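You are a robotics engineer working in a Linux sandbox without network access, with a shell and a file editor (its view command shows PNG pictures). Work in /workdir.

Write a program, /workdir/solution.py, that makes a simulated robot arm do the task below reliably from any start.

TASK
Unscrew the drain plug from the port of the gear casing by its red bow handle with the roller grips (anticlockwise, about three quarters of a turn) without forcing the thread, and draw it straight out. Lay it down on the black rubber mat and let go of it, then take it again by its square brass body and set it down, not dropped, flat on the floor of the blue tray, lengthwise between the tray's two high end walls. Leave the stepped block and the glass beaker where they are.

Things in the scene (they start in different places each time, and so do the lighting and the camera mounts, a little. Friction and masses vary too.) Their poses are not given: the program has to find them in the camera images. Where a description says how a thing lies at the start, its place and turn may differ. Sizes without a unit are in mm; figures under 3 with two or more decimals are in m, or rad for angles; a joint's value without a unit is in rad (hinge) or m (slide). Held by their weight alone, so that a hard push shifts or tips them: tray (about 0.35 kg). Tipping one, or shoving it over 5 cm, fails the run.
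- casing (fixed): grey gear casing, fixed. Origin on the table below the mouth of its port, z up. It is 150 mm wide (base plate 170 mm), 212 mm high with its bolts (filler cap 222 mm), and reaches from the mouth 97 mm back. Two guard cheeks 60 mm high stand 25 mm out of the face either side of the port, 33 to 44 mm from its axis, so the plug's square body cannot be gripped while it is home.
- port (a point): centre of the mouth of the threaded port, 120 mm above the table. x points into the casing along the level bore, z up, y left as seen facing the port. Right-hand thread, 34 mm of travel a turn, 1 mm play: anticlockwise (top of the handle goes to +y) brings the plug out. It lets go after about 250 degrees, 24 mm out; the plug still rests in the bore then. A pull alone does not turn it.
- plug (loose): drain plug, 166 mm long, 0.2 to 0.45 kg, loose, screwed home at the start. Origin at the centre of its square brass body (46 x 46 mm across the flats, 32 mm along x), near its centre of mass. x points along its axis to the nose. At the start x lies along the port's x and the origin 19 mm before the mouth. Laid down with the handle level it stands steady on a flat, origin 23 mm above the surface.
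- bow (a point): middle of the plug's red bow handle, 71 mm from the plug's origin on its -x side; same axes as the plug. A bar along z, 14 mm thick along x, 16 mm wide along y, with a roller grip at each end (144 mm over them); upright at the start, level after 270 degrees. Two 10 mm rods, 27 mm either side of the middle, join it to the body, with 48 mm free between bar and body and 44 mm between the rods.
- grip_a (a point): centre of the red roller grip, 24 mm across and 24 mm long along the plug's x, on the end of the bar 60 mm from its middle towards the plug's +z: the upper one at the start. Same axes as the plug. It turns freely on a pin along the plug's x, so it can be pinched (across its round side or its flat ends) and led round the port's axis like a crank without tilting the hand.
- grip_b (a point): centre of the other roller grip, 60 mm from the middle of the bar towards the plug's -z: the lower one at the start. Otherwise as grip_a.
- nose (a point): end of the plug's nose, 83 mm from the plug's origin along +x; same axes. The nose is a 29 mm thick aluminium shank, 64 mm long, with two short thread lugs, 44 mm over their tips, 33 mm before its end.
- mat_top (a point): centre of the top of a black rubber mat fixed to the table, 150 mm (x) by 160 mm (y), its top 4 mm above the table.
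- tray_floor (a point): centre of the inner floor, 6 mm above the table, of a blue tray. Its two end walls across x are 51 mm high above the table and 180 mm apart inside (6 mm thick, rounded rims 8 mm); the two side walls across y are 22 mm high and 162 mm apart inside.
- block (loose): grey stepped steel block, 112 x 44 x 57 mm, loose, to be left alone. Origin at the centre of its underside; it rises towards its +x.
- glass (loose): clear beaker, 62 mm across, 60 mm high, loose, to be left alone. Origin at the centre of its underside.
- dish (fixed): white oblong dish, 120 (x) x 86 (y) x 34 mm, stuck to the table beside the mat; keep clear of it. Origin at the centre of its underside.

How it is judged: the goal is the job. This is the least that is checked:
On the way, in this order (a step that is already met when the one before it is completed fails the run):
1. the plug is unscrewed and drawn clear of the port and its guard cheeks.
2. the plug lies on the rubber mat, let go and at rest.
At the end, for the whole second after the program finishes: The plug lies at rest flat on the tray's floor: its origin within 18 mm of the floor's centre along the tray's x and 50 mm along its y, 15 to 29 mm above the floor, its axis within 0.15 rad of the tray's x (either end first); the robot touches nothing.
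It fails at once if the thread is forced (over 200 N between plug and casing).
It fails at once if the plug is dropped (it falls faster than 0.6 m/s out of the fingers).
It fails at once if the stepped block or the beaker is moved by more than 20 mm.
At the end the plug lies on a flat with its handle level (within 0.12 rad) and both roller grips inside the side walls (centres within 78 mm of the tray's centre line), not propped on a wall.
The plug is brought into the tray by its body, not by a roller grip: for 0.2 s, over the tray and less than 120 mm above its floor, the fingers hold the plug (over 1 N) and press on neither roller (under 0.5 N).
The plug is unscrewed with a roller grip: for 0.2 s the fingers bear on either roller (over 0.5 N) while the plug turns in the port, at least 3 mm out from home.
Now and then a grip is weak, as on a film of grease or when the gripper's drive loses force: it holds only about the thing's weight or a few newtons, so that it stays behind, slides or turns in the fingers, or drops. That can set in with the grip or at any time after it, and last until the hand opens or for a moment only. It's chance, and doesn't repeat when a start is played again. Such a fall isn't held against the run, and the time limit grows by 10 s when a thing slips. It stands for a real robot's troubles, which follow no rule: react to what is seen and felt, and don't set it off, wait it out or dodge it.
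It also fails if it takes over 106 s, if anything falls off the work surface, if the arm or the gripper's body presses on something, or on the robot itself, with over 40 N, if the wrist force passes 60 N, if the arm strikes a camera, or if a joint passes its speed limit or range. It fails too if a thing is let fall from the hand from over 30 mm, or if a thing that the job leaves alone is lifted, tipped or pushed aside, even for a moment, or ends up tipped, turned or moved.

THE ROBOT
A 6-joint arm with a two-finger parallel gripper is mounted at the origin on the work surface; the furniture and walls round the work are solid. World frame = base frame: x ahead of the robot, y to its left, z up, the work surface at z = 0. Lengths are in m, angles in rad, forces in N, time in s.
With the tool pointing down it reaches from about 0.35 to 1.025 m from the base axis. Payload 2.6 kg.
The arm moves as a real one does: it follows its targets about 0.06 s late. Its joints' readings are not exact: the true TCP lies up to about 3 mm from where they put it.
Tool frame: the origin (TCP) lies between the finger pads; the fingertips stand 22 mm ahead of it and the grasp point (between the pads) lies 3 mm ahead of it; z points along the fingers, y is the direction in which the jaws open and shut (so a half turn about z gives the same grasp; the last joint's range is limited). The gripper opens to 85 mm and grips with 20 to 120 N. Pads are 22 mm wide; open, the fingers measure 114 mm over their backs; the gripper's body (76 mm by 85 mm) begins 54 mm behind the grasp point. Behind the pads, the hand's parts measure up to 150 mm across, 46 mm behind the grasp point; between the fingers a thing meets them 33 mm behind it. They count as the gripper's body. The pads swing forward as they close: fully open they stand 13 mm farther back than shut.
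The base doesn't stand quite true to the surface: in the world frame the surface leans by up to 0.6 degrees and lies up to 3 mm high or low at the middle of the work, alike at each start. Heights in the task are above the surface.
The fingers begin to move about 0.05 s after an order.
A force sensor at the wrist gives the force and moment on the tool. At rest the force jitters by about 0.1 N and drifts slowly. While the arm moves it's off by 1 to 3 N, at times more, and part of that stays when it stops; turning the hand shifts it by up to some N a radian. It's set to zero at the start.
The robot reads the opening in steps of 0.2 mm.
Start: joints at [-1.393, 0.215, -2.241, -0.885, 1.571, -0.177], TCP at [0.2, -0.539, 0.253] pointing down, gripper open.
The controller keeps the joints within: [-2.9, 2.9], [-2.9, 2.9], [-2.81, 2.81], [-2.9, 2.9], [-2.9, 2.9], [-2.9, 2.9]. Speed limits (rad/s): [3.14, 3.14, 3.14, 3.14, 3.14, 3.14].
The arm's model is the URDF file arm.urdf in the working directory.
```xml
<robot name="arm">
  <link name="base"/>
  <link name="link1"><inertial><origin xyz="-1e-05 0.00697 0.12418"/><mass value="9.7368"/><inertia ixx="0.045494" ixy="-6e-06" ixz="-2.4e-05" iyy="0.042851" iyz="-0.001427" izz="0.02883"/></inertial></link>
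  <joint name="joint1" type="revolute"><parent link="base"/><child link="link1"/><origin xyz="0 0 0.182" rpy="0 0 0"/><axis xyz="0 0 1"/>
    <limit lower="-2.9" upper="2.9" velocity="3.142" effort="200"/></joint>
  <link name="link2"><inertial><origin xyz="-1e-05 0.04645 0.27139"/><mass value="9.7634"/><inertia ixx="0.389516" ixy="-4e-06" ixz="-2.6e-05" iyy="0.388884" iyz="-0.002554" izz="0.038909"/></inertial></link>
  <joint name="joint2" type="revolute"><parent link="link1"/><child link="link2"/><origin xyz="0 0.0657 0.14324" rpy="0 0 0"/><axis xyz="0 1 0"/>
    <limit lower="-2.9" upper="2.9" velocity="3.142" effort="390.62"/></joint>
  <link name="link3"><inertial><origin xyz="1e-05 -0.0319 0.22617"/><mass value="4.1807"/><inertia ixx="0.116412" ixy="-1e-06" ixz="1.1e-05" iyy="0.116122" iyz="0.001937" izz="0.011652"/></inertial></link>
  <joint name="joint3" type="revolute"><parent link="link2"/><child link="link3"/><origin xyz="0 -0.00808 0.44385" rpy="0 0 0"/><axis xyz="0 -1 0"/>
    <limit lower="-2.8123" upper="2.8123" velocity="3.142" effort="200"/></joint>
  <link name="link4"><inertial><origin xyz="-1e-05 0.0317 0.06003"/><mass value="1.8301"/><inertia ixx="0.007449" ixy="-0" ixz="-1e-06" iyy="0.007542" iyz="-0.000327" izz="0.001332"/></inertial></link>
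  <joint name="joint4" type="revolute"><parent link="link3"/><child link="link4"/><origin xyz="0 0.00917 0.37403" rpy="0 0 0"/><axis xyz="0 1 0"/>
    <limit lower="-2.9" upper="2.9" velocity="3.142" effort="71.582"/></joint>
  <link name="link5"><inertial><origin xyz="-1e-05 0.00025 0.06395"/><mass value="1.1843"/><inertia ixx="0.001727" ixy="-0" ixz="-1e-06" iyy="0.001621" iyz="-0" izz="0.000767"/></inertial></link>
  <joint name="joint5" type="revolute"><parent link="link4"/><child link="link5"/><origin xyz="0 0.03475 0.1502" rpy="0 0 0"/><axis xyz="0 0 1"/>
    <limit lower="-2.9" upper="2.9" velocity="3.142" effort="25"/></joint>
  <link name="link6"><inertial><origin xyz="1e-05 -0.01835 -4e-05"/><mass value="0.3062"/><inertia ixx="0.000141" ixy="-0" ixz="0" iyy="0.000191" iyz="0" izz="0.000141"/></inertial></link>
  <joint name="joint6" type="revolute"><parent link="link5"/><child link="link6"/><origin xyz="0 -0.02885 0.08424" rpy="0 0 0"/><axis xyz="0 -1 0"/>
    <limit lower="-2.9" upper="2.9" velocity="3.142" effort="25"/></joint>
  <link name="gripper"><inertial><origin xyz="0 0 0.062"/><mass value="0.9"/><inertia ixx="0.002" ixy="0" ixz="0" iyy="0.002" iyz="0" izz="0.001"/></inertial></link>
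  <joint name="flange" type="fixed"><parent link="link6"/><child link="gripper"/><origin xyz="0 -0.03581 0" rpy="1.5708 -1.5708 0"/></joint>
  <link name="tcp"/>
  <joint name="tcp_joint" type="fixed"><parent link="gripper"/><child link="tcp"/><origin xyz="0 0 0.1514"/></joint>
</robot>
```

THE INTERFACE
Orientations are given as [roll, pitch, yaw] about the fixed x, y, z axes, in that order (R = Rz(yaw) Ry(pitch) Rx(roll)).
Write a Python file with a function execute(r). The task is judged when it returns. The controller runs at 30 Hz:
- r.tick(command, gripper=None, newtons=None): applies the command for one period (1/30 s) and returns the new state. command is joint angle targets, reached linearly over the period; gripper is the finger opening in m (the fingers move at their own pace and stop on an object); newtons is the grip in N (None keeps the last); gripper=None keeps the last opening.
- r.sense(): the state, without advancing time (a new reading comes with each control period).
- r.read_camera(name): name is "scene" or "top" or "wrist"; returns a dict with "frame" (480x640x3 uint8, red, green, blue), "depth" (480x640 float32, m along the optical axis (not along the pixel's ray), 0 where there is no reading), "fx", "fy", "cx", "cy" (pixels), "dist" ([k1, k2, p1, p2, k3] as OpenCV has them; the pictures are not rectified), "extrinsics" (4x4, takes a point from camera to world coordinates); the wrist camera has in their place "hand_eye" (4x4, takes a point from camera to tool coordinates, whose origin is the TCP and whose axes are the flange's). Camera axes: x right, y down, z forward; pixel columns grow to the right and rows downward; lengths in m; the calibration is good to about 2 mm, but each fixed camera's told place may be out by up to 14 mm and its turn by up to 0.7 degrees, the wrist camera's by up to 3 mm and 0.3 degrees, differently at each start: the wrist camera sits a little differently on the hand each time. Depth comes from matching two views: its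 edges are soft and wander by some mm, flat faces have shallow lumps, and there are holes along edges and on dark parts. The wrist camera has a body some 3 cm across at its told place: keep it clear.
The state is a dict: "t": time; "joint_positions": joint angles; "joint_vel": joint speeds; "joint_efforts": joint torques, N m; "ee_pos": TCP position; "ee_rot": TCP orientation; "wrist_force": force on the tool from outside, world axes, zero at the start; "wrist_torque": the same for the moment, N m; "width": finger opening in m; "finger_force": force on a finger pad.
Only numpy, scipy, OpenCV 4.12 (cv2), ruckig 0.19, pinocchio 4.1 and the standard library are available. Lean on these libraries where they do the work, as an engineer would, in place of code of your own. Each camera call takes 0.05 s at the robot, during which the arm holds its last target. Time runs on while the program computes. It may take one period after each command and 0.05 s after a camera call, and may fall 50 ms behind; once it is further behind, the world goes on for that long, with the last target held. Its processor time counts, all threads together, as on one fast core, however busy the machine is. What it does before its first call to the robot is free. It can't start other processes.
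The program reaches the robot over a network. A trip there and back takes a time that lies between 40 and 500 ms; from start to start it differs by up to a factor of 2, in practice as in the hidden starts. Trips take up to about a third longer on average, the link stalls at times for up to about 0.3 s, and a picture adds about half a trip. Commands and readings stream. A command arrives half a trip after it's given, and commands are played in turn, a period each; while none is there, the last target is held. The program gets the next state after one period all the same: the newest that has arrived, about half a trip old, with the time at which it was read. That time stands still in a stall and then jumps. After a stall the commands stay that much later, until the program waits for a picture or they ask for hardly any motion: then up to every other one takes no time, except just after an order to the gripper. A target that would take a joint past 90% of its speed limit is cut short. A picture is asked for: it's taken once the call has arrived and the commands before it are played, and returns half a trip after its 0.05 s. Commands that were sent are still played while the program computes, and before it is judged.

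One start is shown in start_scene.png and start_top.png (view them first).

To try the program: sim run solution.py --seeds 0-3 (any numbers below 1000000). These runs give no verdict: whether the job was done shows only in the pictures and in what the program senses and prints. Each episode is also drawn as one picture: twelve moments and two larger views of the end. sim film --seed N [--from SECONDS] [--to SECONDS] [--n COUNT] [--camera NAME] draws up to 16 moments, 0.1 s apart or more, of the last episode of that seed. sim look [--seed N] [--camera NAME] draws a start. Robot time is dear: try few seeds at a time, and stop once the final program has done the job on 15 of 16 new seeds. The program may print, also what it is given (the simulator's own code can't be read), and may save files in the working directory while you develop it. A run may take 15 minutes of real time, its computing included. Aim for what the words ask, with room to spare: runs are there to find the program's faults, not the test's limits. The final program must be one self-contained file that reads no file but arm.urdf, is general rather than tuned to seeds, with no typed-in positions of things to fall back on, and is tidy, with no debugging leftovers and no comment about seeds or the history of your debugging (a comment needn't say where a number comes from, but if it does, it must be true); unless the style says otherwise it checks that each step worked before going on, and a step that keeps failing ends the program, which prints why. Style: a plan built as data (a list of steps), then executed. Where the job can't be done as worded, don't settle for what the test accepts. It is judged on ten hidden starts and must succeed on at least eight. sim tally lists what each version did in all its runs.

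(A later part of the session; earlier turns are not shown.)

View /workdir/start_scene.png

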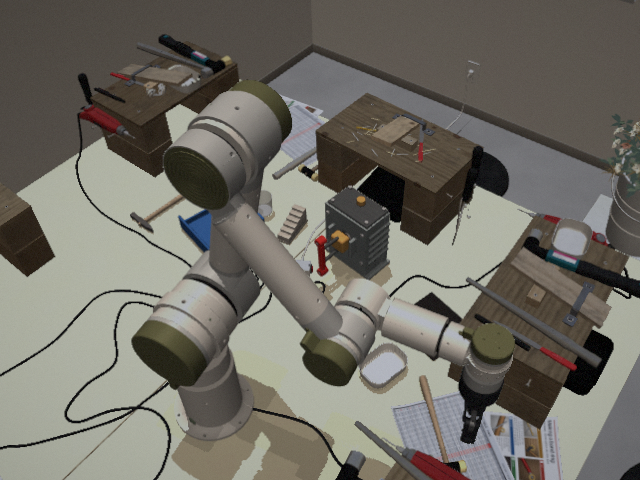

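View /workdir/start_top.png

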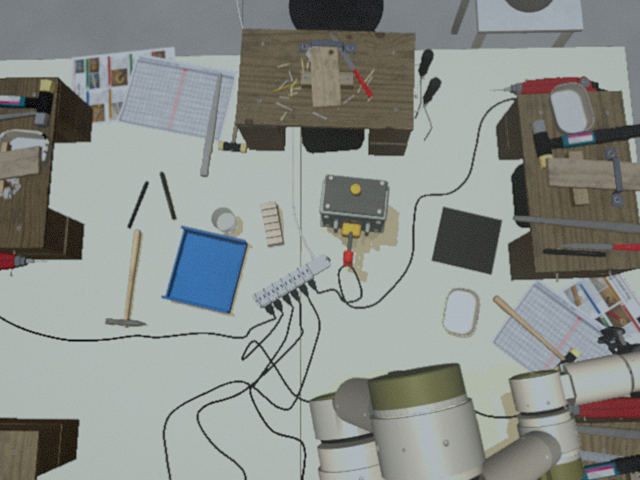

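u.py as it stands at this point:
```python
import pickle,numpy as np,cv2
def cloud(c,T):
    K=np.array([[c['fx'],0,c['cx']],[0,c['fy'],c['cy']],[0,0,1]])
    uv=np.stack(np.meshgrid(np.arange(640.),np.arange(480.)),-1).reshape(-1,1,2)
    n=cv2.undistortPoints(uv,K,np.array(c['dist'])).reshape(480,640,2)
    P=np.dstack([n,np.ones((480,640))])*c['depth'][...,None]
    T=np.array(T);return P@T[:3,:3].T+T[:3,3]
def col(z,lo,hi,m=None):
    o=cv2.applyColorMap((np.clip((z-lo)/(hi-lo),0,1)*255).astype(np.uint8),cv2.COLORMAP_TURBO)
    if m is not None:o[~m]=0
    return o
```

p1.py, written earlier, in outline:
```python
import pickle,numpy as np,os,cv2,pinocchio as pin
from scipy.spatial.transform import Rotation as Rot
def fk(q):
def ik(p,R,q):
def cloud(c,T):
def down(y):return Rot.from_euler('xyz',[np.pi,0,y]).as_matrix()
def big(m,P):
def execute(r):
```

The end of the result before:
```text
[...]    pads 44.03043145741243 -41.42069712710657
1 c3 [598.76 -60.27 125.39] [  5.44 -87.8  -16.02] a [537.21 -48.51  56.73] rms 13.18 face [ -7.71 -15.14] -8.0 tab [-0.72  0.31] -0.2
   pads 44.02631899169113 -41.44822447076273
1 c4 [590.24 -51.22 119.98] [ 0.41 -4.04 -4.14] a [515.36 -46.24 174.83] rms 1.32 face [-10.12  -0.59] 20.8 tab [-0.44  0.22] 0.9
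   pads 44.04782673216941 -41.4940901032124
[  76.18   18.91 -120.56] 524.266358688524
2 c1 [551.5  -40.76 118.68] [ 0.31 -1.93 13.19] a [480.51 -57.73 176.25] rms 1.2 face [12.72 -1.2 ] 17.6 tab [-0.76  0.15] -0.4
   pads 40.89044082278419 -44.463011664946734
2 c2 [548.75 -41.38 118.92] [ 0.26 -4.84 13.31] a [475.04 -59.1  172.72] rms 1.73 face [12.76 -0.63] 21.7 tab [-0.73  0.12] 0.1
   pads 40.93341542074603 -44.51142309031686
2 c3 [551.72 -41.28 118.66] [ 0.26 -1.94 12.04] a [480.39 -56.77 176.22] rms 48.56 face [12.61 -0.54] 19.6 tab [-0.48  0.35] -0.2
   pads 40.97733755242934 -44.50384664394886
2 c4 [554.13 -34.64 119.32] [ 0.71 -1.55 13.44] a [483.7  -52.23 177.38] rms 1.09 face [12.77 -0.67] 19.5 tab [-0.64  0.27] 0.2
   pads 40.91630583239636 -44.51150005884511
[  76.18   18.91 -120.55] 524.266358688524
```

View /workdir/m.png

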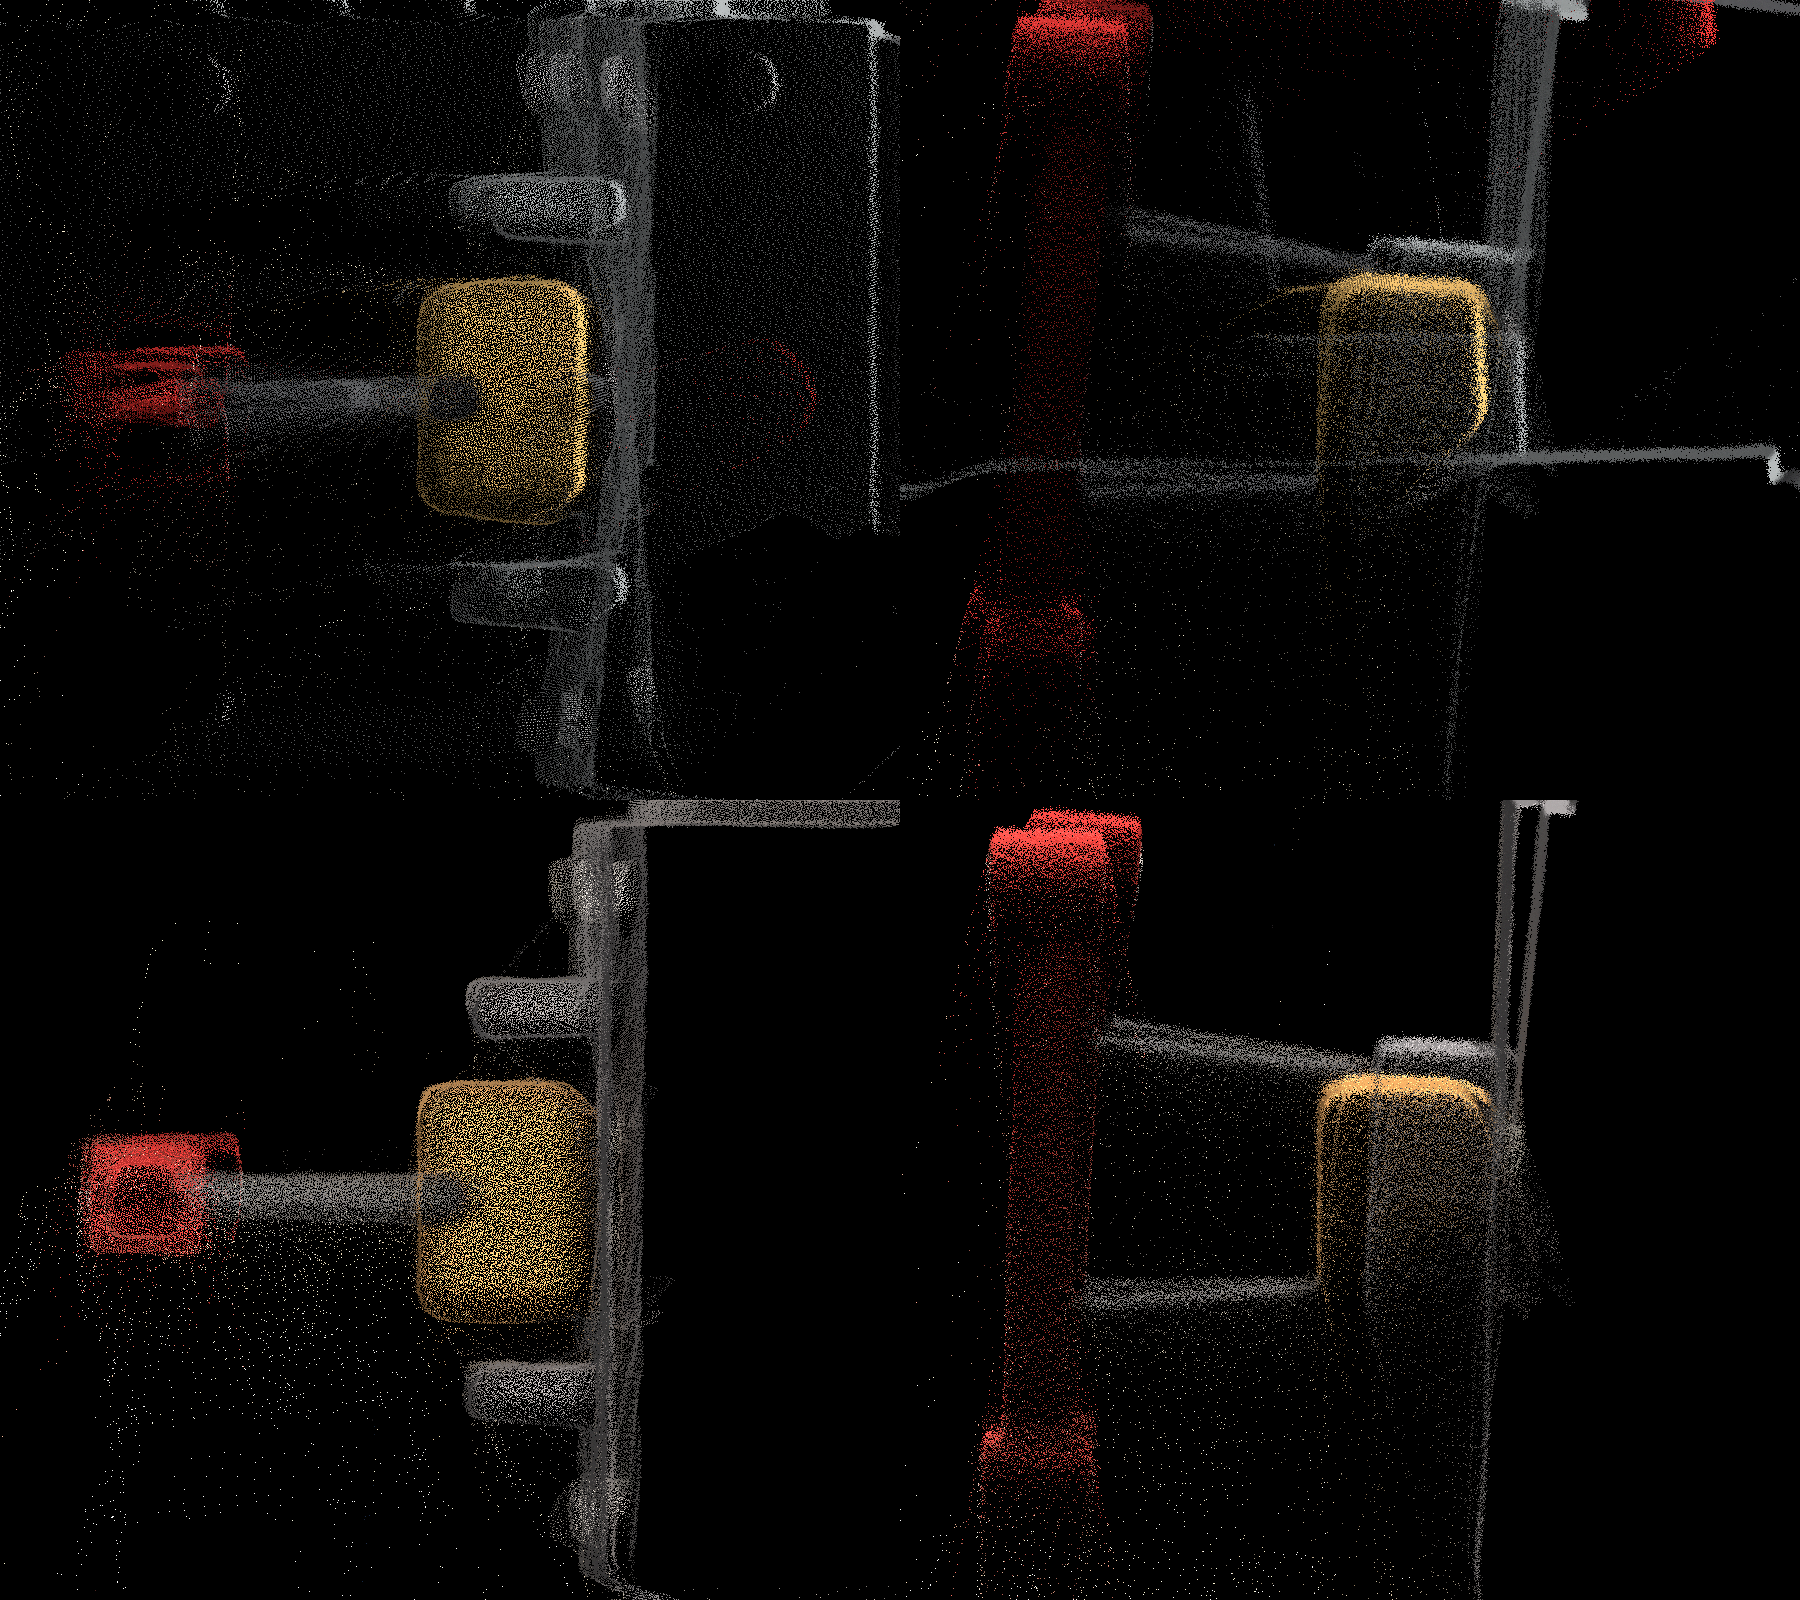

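```bash
cd /workdir; cat > f2.py <<'E'
from u import *
def plot(A,B,C,ar,br,sc):
    im=np.full((int((br[1]-br[0])*sc),int((ar[1]-ar[0])*sc),3),40,np.uint8)
    for g in range(-200,200,10):
        cv2.line(im,(int((g-ar[0])*sc),0),(int((g-ar[0])*sc),9999),(0,120 if g==0 else 60,0));cv2.line(im,(0,int((br[1]-g)*sc)),(9999,int((br[1]-g)*sc)),(0,120 if g==0 else 60,0))
    u=((A*1000-ar[0])*sc).astype(int);v=((br[1]-B*1000)*sc).astype(int);j=(u>=0)&(u<im.shape[1])&(v>=0)&(v<im.shape[0]);im[v[j],u[j]]=C[j];return im
if __name__=='__main__':
  R=[]
  for f in(1,2):
    c=pickle.load(open(f'd/p1_{f}.pkl','rb'))['mat'];P=cloud(c,c['hand_eye']);k=(c['depth']>0)&(P[...,2]<.03);Q=P[k];C=np.minimum(c['frame'][k]*3.+90,255)
    R.append(np.vstack([plot(Q[:,1],Q[:,0],C,(-60,60),(-20,30),8),plot(Q[:,1],Q[:,2],C,(-60,60),(-35,20),8),cv2.resize((255*(c['frame'][320:,:,::-1]/255)**.5).astype(np.uint8),None,fx=1.5,fy=1.5),cv2.resize(col(P[320:,:,0],.005,.017,k[320:]),None,fx=1.5,fy=1.5)]))
  cv2.imwrite('m.png',np.hstack(R))
E
python3 f2.py
```

View /workdir/m.png

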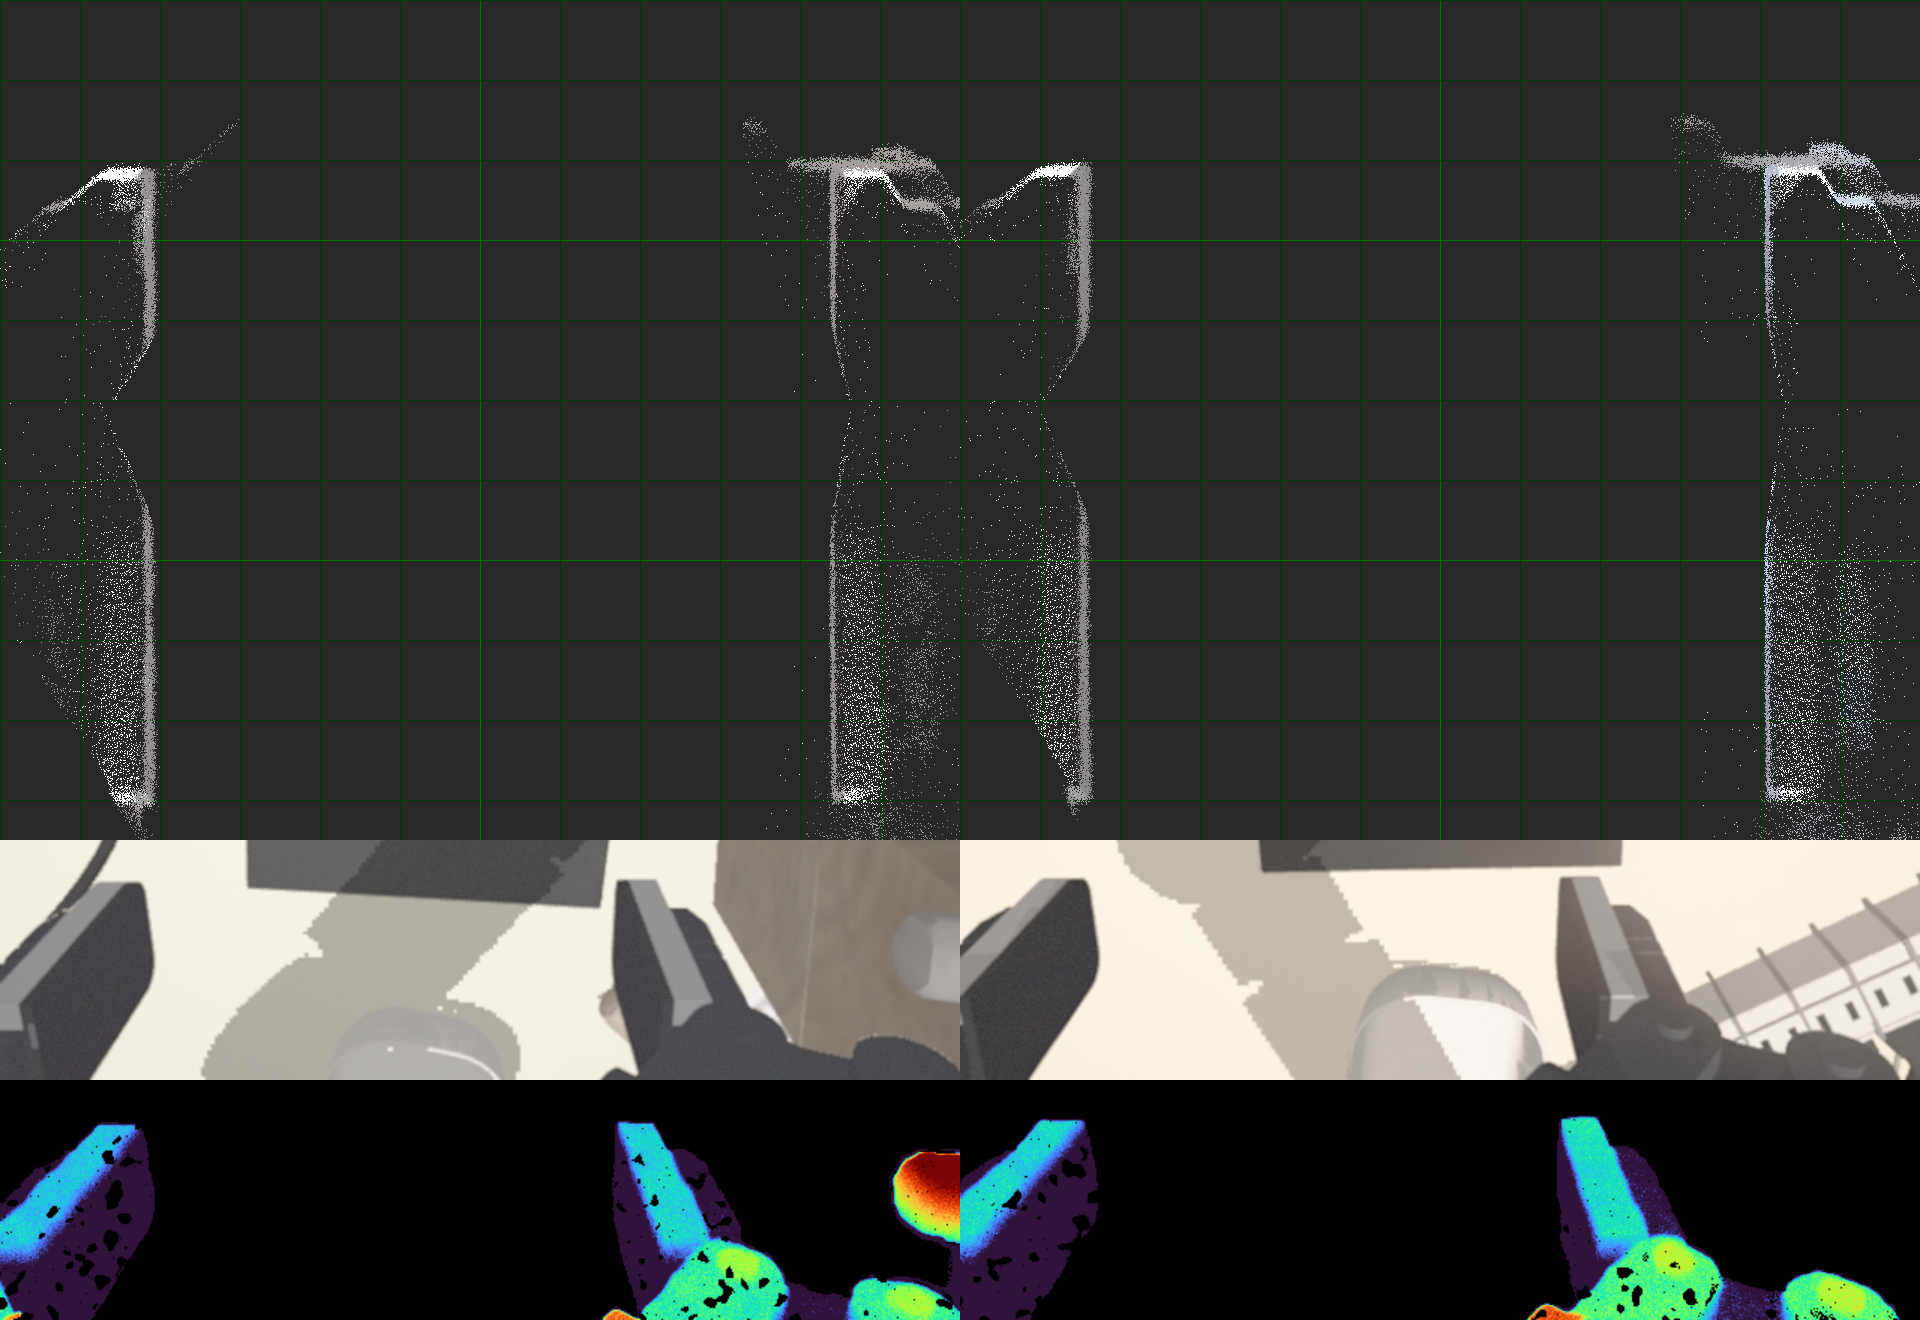

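```bash
cd /workdir; cat > f3.py <<'E'
from u import *
from f2 import plot
import time
from scipy.optimize import least_squares
from scipy.spatial.transform import Rotation as Rot
np.set_printoptions(suppress=True,precision=2,linewidth=160)
def ext(d):return np.linalg.norm(np.maximum(d,0),axis=-1)+np.minimum(d.max(-1),0)
def sbody(p,r):return ext(np.abs(p)-[.016-r,.023-r,.023-r])-r
def shandle(p,r):
    a=np.abs(p);return np.minimum(ext(a-[.007-r,.008-r,.055])-r,ext(np.stack([a[...,0]-.011,np.hypot(a[...,1],a[...,2]-.06)-.011],-1))-.001)
def thin(P,s):return P[np.unique(np.floor(P/s).astype(int)@[1,2000,4000000],return_index=True)[1]]
un=lambda v:v/np.linalg.norm(v)
rows=[]
for f in (1,2):
  D=pickle.load(open(f'd/p1_{f}.pkl','rb'));LL=[];CC=[]
  for n in ['c1','c2','c3','c4']:
    c=D[n];ok=c['depth']>0;H=np.array(c['hand_eye']);Q=cloud(c,H)[ok];Q=Q[(Q[:,2]>-.022)&(Q[:,2]<0)]
    I=Q[(abs(Q[:,0])<.006)&(abs(abs(Q[:,1])-.0427)<.005)];dy=(np.median(I[I[:,1]>0,1])+np.median(I[I[:,1]<0,1]))/2
    S=Q[(abs(abs(Q[:,1]-dy)-.0465)<.0015)&(Q[:,0]>.005)];H[:2,3]-=[np.median(S[:,0])-.011,dy]
    T=c['T']@H;P=cloud(c,T);h,s,v=cv2.split(cv2.cvtColor(c['frame'],cv2.COLOR_RGB2HSV));z=P[...,2];ok&=abs(P[...,1])<.2
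    er=lambda m:cv2.erode(m.astype(np.uint8),np.ones((5,5)))>0
    R=P[er(((h<8)|(h>172))&(s>130))&ok&(z>.05)&(z<.2)];B=P[er((h>12)&(h<32)&(s>110))&ok&(z>.09)&(z<.16)]
    B=B[np.linalg.norm(B-np.median(B,0),axis=1)<.05];R=R[::len(R)//500];B=B[::len(B)//500]
    b=B.mean(0);b+=.018*un(b-T[:3,3]);Rt=thin(R,.004);a=Rt.mean(0);ez=np.linalg.svd(Rt-a,full_matrices=False)[2][0];ez*=np.sign(ez[2]);a+=.008*un(a-T[:3,3]);ex=un(b-a-ez*(ez@(b-a)));R0=Rot.from_matrix(np.c_[ex,np.cross(ez,ex),ez])
    def res(x):
        M=(Rot.from_rotvec(x[3:6])*R0).as_matrix();return np.r_[shandle((R-x[:3])@M,x[7]),sbody((B-x[:3])@M,x[6])]*1000
    t=time.time();o=least_squares(res,np.r_[b,0,0,0,.008,.003],loss='soft_l1',x_scale=[.01]*3+[.1]*3+[.01]*2);o=least_squares(res,o.x,loss='cauchy',f_scale=.7,x_scale=[.01]*3+[.1]*3+[.01]*2);Rm=Rot.from_rotvec(o.x[3:6])*R0
    print(f,n,o.x[:3]*1000,Rm.as_euler('xyz',degrees=True),'a',(o.x[:3]+Rm.apply([-.071,0,.06]))*1000,'rms',np.median(abs(o.fun)).round(2),o.x[6:]*1000,round(time.time()-t,3))
    if n=='c2':LL.append((P[ok]-o.x[:3])@Rm.as_matrix());CC.append(np.minimum(c['frame'][ok][:,::-1]*1.7,255))
  L=np.vstack(LL);C=np.vstack(CC);k=(abs(L[:,2])<.075)&(abs(L[:,1])<.03)&(L[:,0]<.017);L=L[k];C=C[k]
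  rows.append(np.hstack([plot(L[:,0],L[:,1],C,(-90,25),(-80,80),5),plot(L[:,0],L[:,2],C,(-90,25),(-80,80),5),plot(L[:,1],L[:,2],C,(-40,40),(-80,80),5)]))
cv2.imwrite('m.png',np.vstack(rows))
E
python3 f3.py
```

View /workdir/m.png

```text
1 c1 [565.1  -48.5  138.63] [-48.45  -3.95  81.34] a [ 509.64 -114.47  173.45] rms 2.43 [-13.04  -9.39] 0.142
1 c2 [565.93 -48.15 138.55] [-48.19  -4.29  80.85] a [ 510.04 -113.89  173.13] rms 2.71 [-19.78  -6.9 ] 0.118
1 c3 [565.04 -46.64 139.69] [-42.52 -33.52  54.09] a [483.16 -90.58 137.35] rms 3.79 [-12.72 -35.57] 0.105
1 c4 [566.19 -52.61 139.22] [  48.39   -3.39 -101.97] a [537.5   28.34 174.79] rms 2.49 [-71.71 -13.97] 0.128
2 c1 [526.39 -40.18 138.05] [-48.41  -7.69 102.16] a [ 498.46 -123.62  168.02] rms 2.46 [-12.99  -6.07] 0.153
2 c2 [528.25 -37.46 139.26] [-37.9  -38.41  71.33] a [ 466.12 -106.24  132.26] rms 3.48 [-34.03 -32.51] 0.187
2 c3 [525.61 -37.3  140.12] [-41.61 -34.18  80.04] a [ 471.85 -113.08  137.34] rms 3.64 [-62.73 -40.31] 0.092
2 c4 [526.31 -45.52 138.76] [ 48.63  -5.29 -76.88] a [465.58  16.67 171.7 ] rms 2.21 [-71.8  -27.16] 0.135
```

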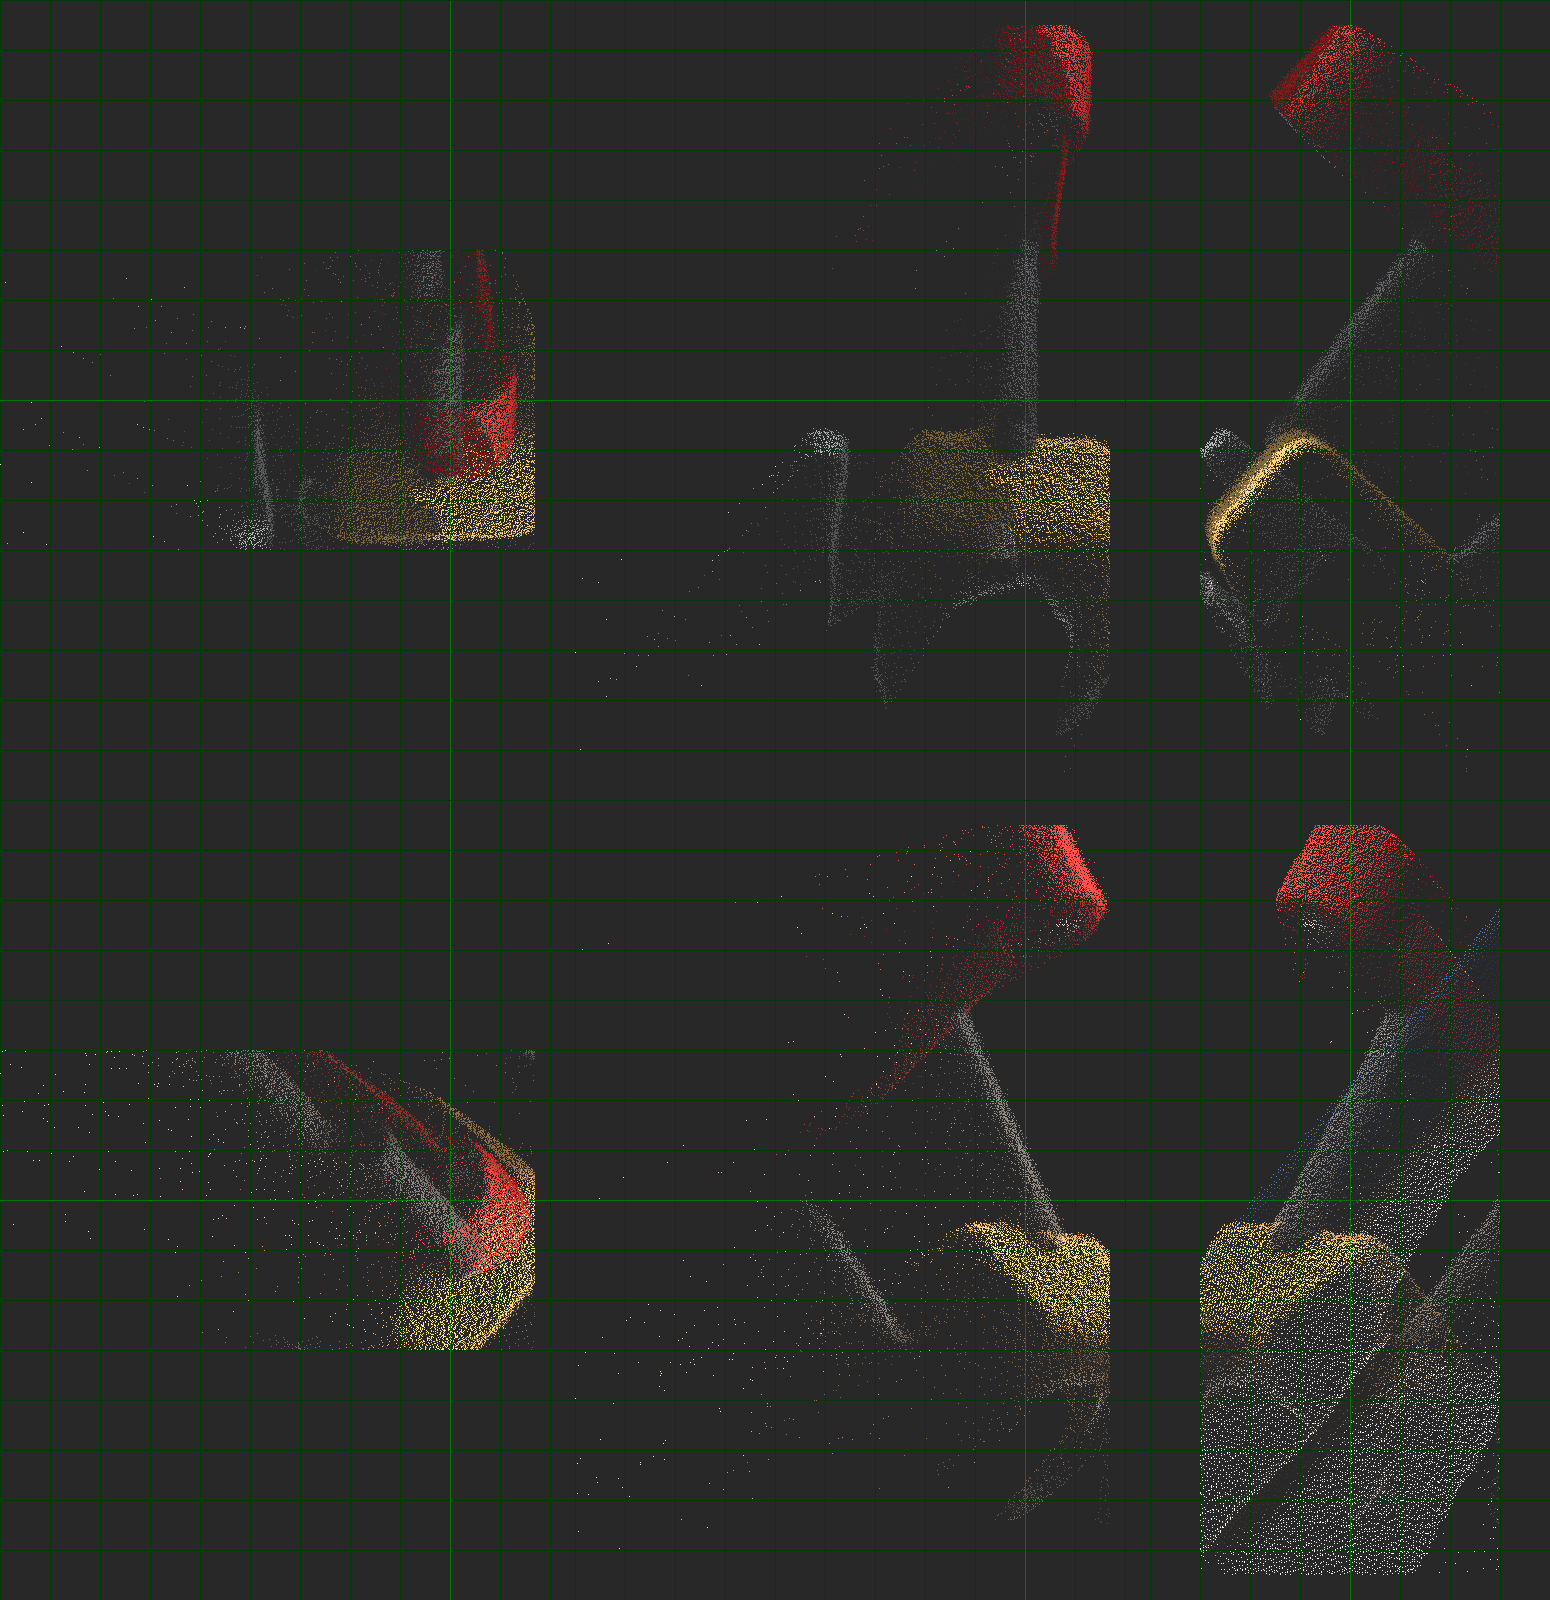

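```bash
cd /workdir; sed -i 's/a=np.abs(p);return np.minimum/a=np.abs(p+[.071,0,0]);return np.minimum/' f3.py; python3 f3.py
```

View /workdir/m.png

```text
1 c1 [590.64 -55.17 119.05] [-0.56 -0.68 -9.53] a [520.02 -42.71 178.19] rms 0.42 [7.44 4.17] 0.067
1 c2 [590.89 -55.43 119.45] [ -0.03  -0.87 -10.2 ] a [520.13 -42.67 178.37] rms 0.37 [7.47 3.67] 0.03
1 c3 [590.81 -55.77 118.38] [ -0.1   -0.56 -10.04] a [520.34 -43.18 177.68] rms 0.38 [7.16 3.07] 0.029
1 c4 [592.32 -54.88 120.34] [  0.08  -1.17 -10.24] a [521.24 -42.13 178.87] rms 0.42 [7.62 4.01] 0.027
2 c1 [551.79 -38.36 119.03] [ 0.3  -1.15 12.25] a [481.3  -53.98 177.58] rms 0.43 [7.44 3.87] 0.037
2 c2 [552.32 -38.28 119.32] [ 0.06 -1.02 12.71] a [482.04 -54.2  178.05] rms 0.34 [7.   3.28] 0.033
2 c3 [552.91 -38.52 119.81] [ 0.52 -1.1  12.78] a [482.68 -55.01 178.43] rms 0.36 [7.53 4.21] 0.029
2 c4 [552.49 -37.97 119.47] [ 0.58 -1.09 11.99] a [482.06 -53.55 178.1 ] rms 0.39 [ 6.8  -2.12] 0.054
```

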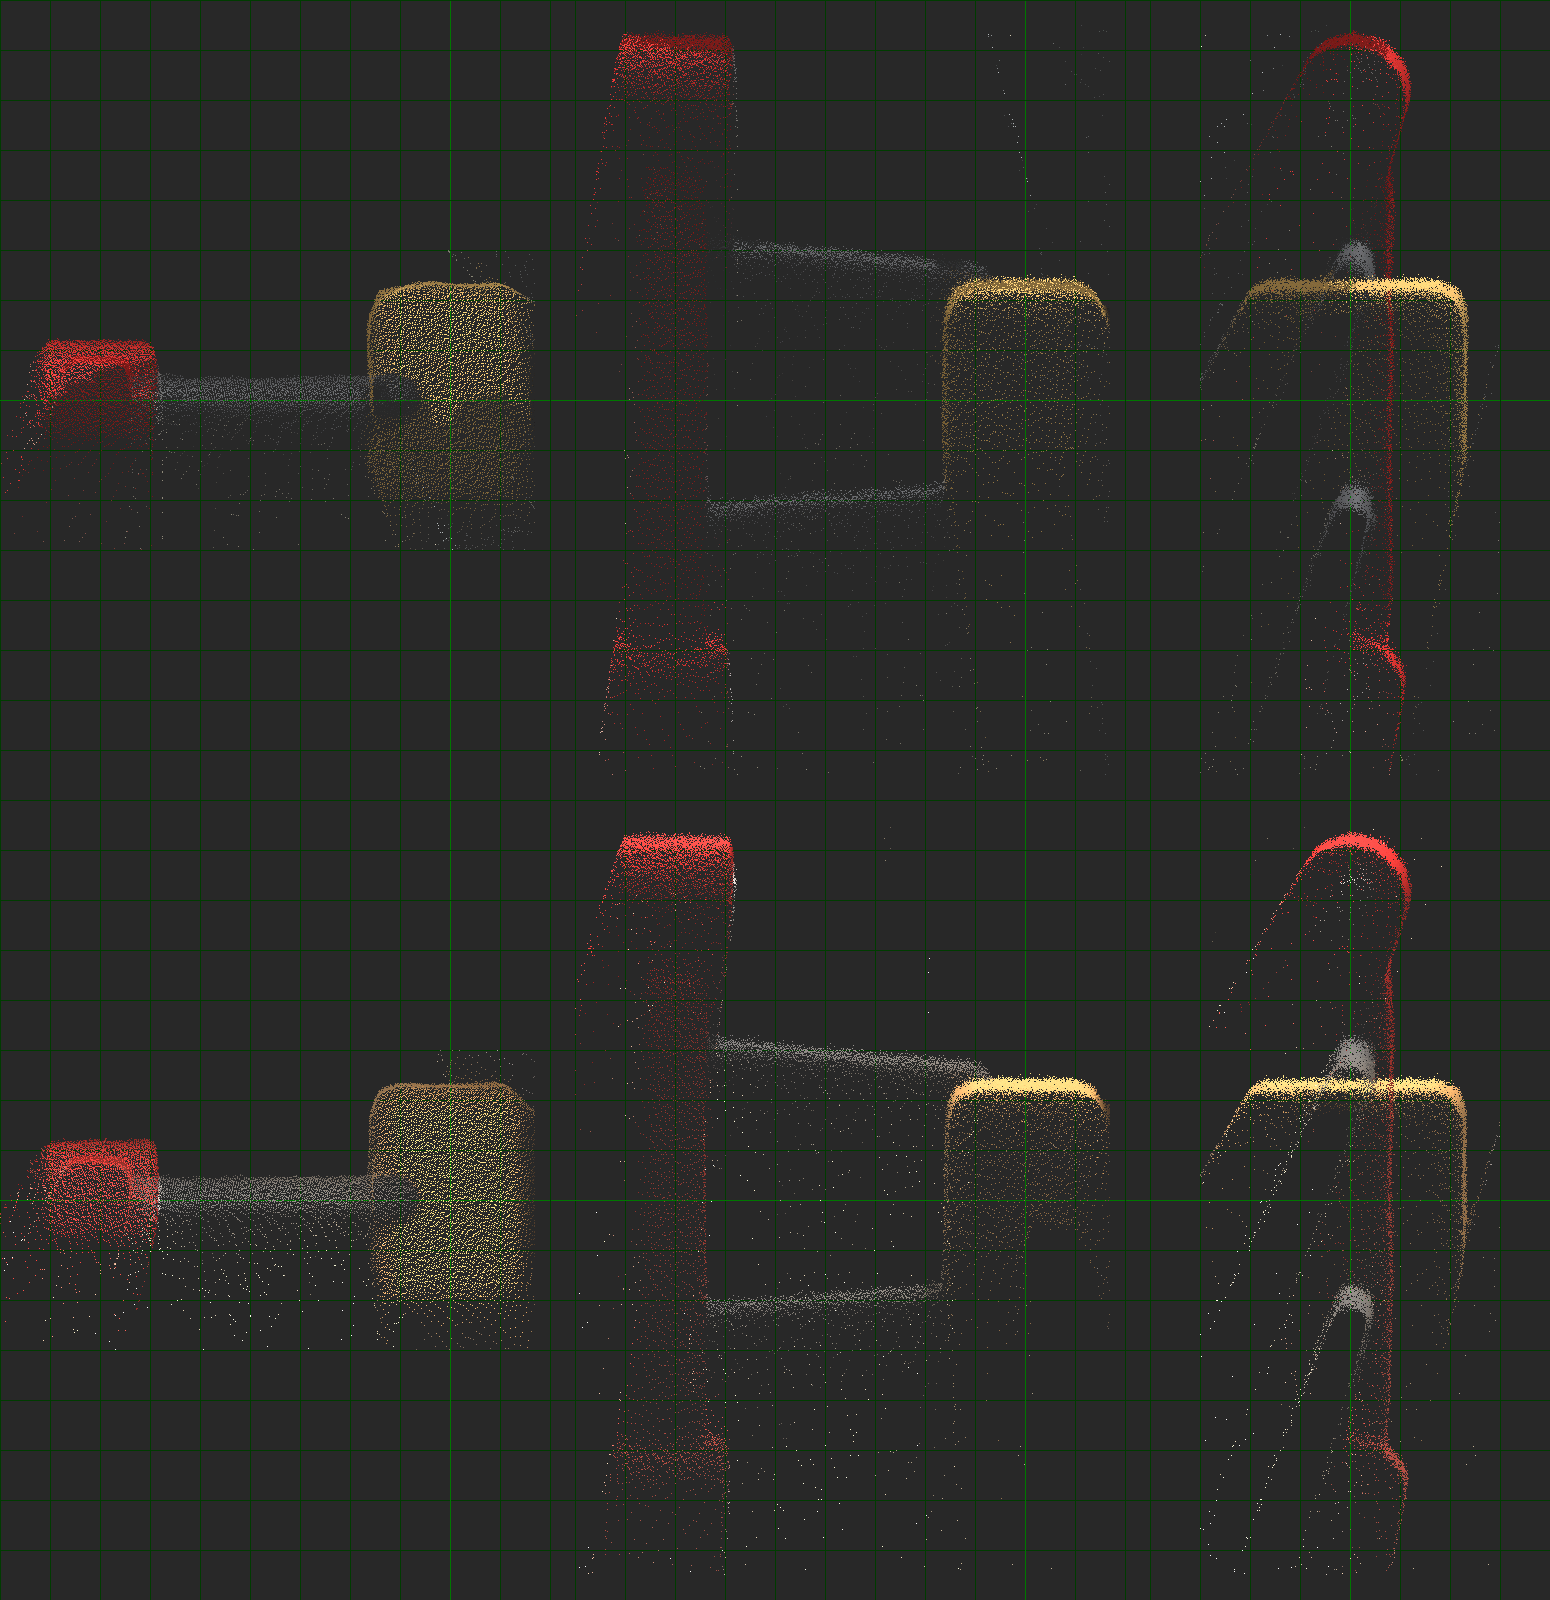

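```bash
cd /workdir; python3 -c "
from p1 import *
for z in (.03,.12,.2,.3):
  print(z,[(x,ik(np.array([x,0,z]),down(1.57),np.array([-.27,.17,-2.37,-.96,1.57,-1.84]))[1:4].round(2).tolist()) for x in (.33,.35,.37,.40)])
"
for s in $(seq 10 33); do sim look --seed $s --camera top; done | awk '{print $2}' > looks.txt
python3 -c "
import cv2,numpy as np
I=[cv2.imread(l.strip())[100:340,130:530] for l in open('looks.txt')]
cv2.imwrite('m.png',np.vstack([np.hstack(I[i:i+4]) for i in range(0,24,4)]))"
```

View /workdir/m.png

```text
0.03 [(0.33, [1.56, -2.93, -2.91]), (0.35, [1.37, -2.88, -2.68]), (0.37, [1.23, -2.83, -2.49]), (0.4, [1.08, -2.75, -2.27])]
0.12 [(0.33, [0.97, -3.04, -2.44]), (0.35, [0.74, -2.96, -2.13]), (0.37, [0.64, -2.9, -1.96]), (0.4, [0.56, -2.81, -1.8])]
0.2 [(0.33, [-0.12, -2.9, -1.21]), (0.35, [-0.06, -2.86, -1.23]), (0.37, [-0.01, -2.81, -1.23]), (0.4, [0.06, -2.74, -1.23])]
0.3 [(0.33, [-0.6, -2.66, -0.49]), (0.35, [-0.51, -2.64, -0.55]), (0.37, [-0.43, -2.61, -0.6]), (0.4, [-0.33, -2.56, -0.66])]
```

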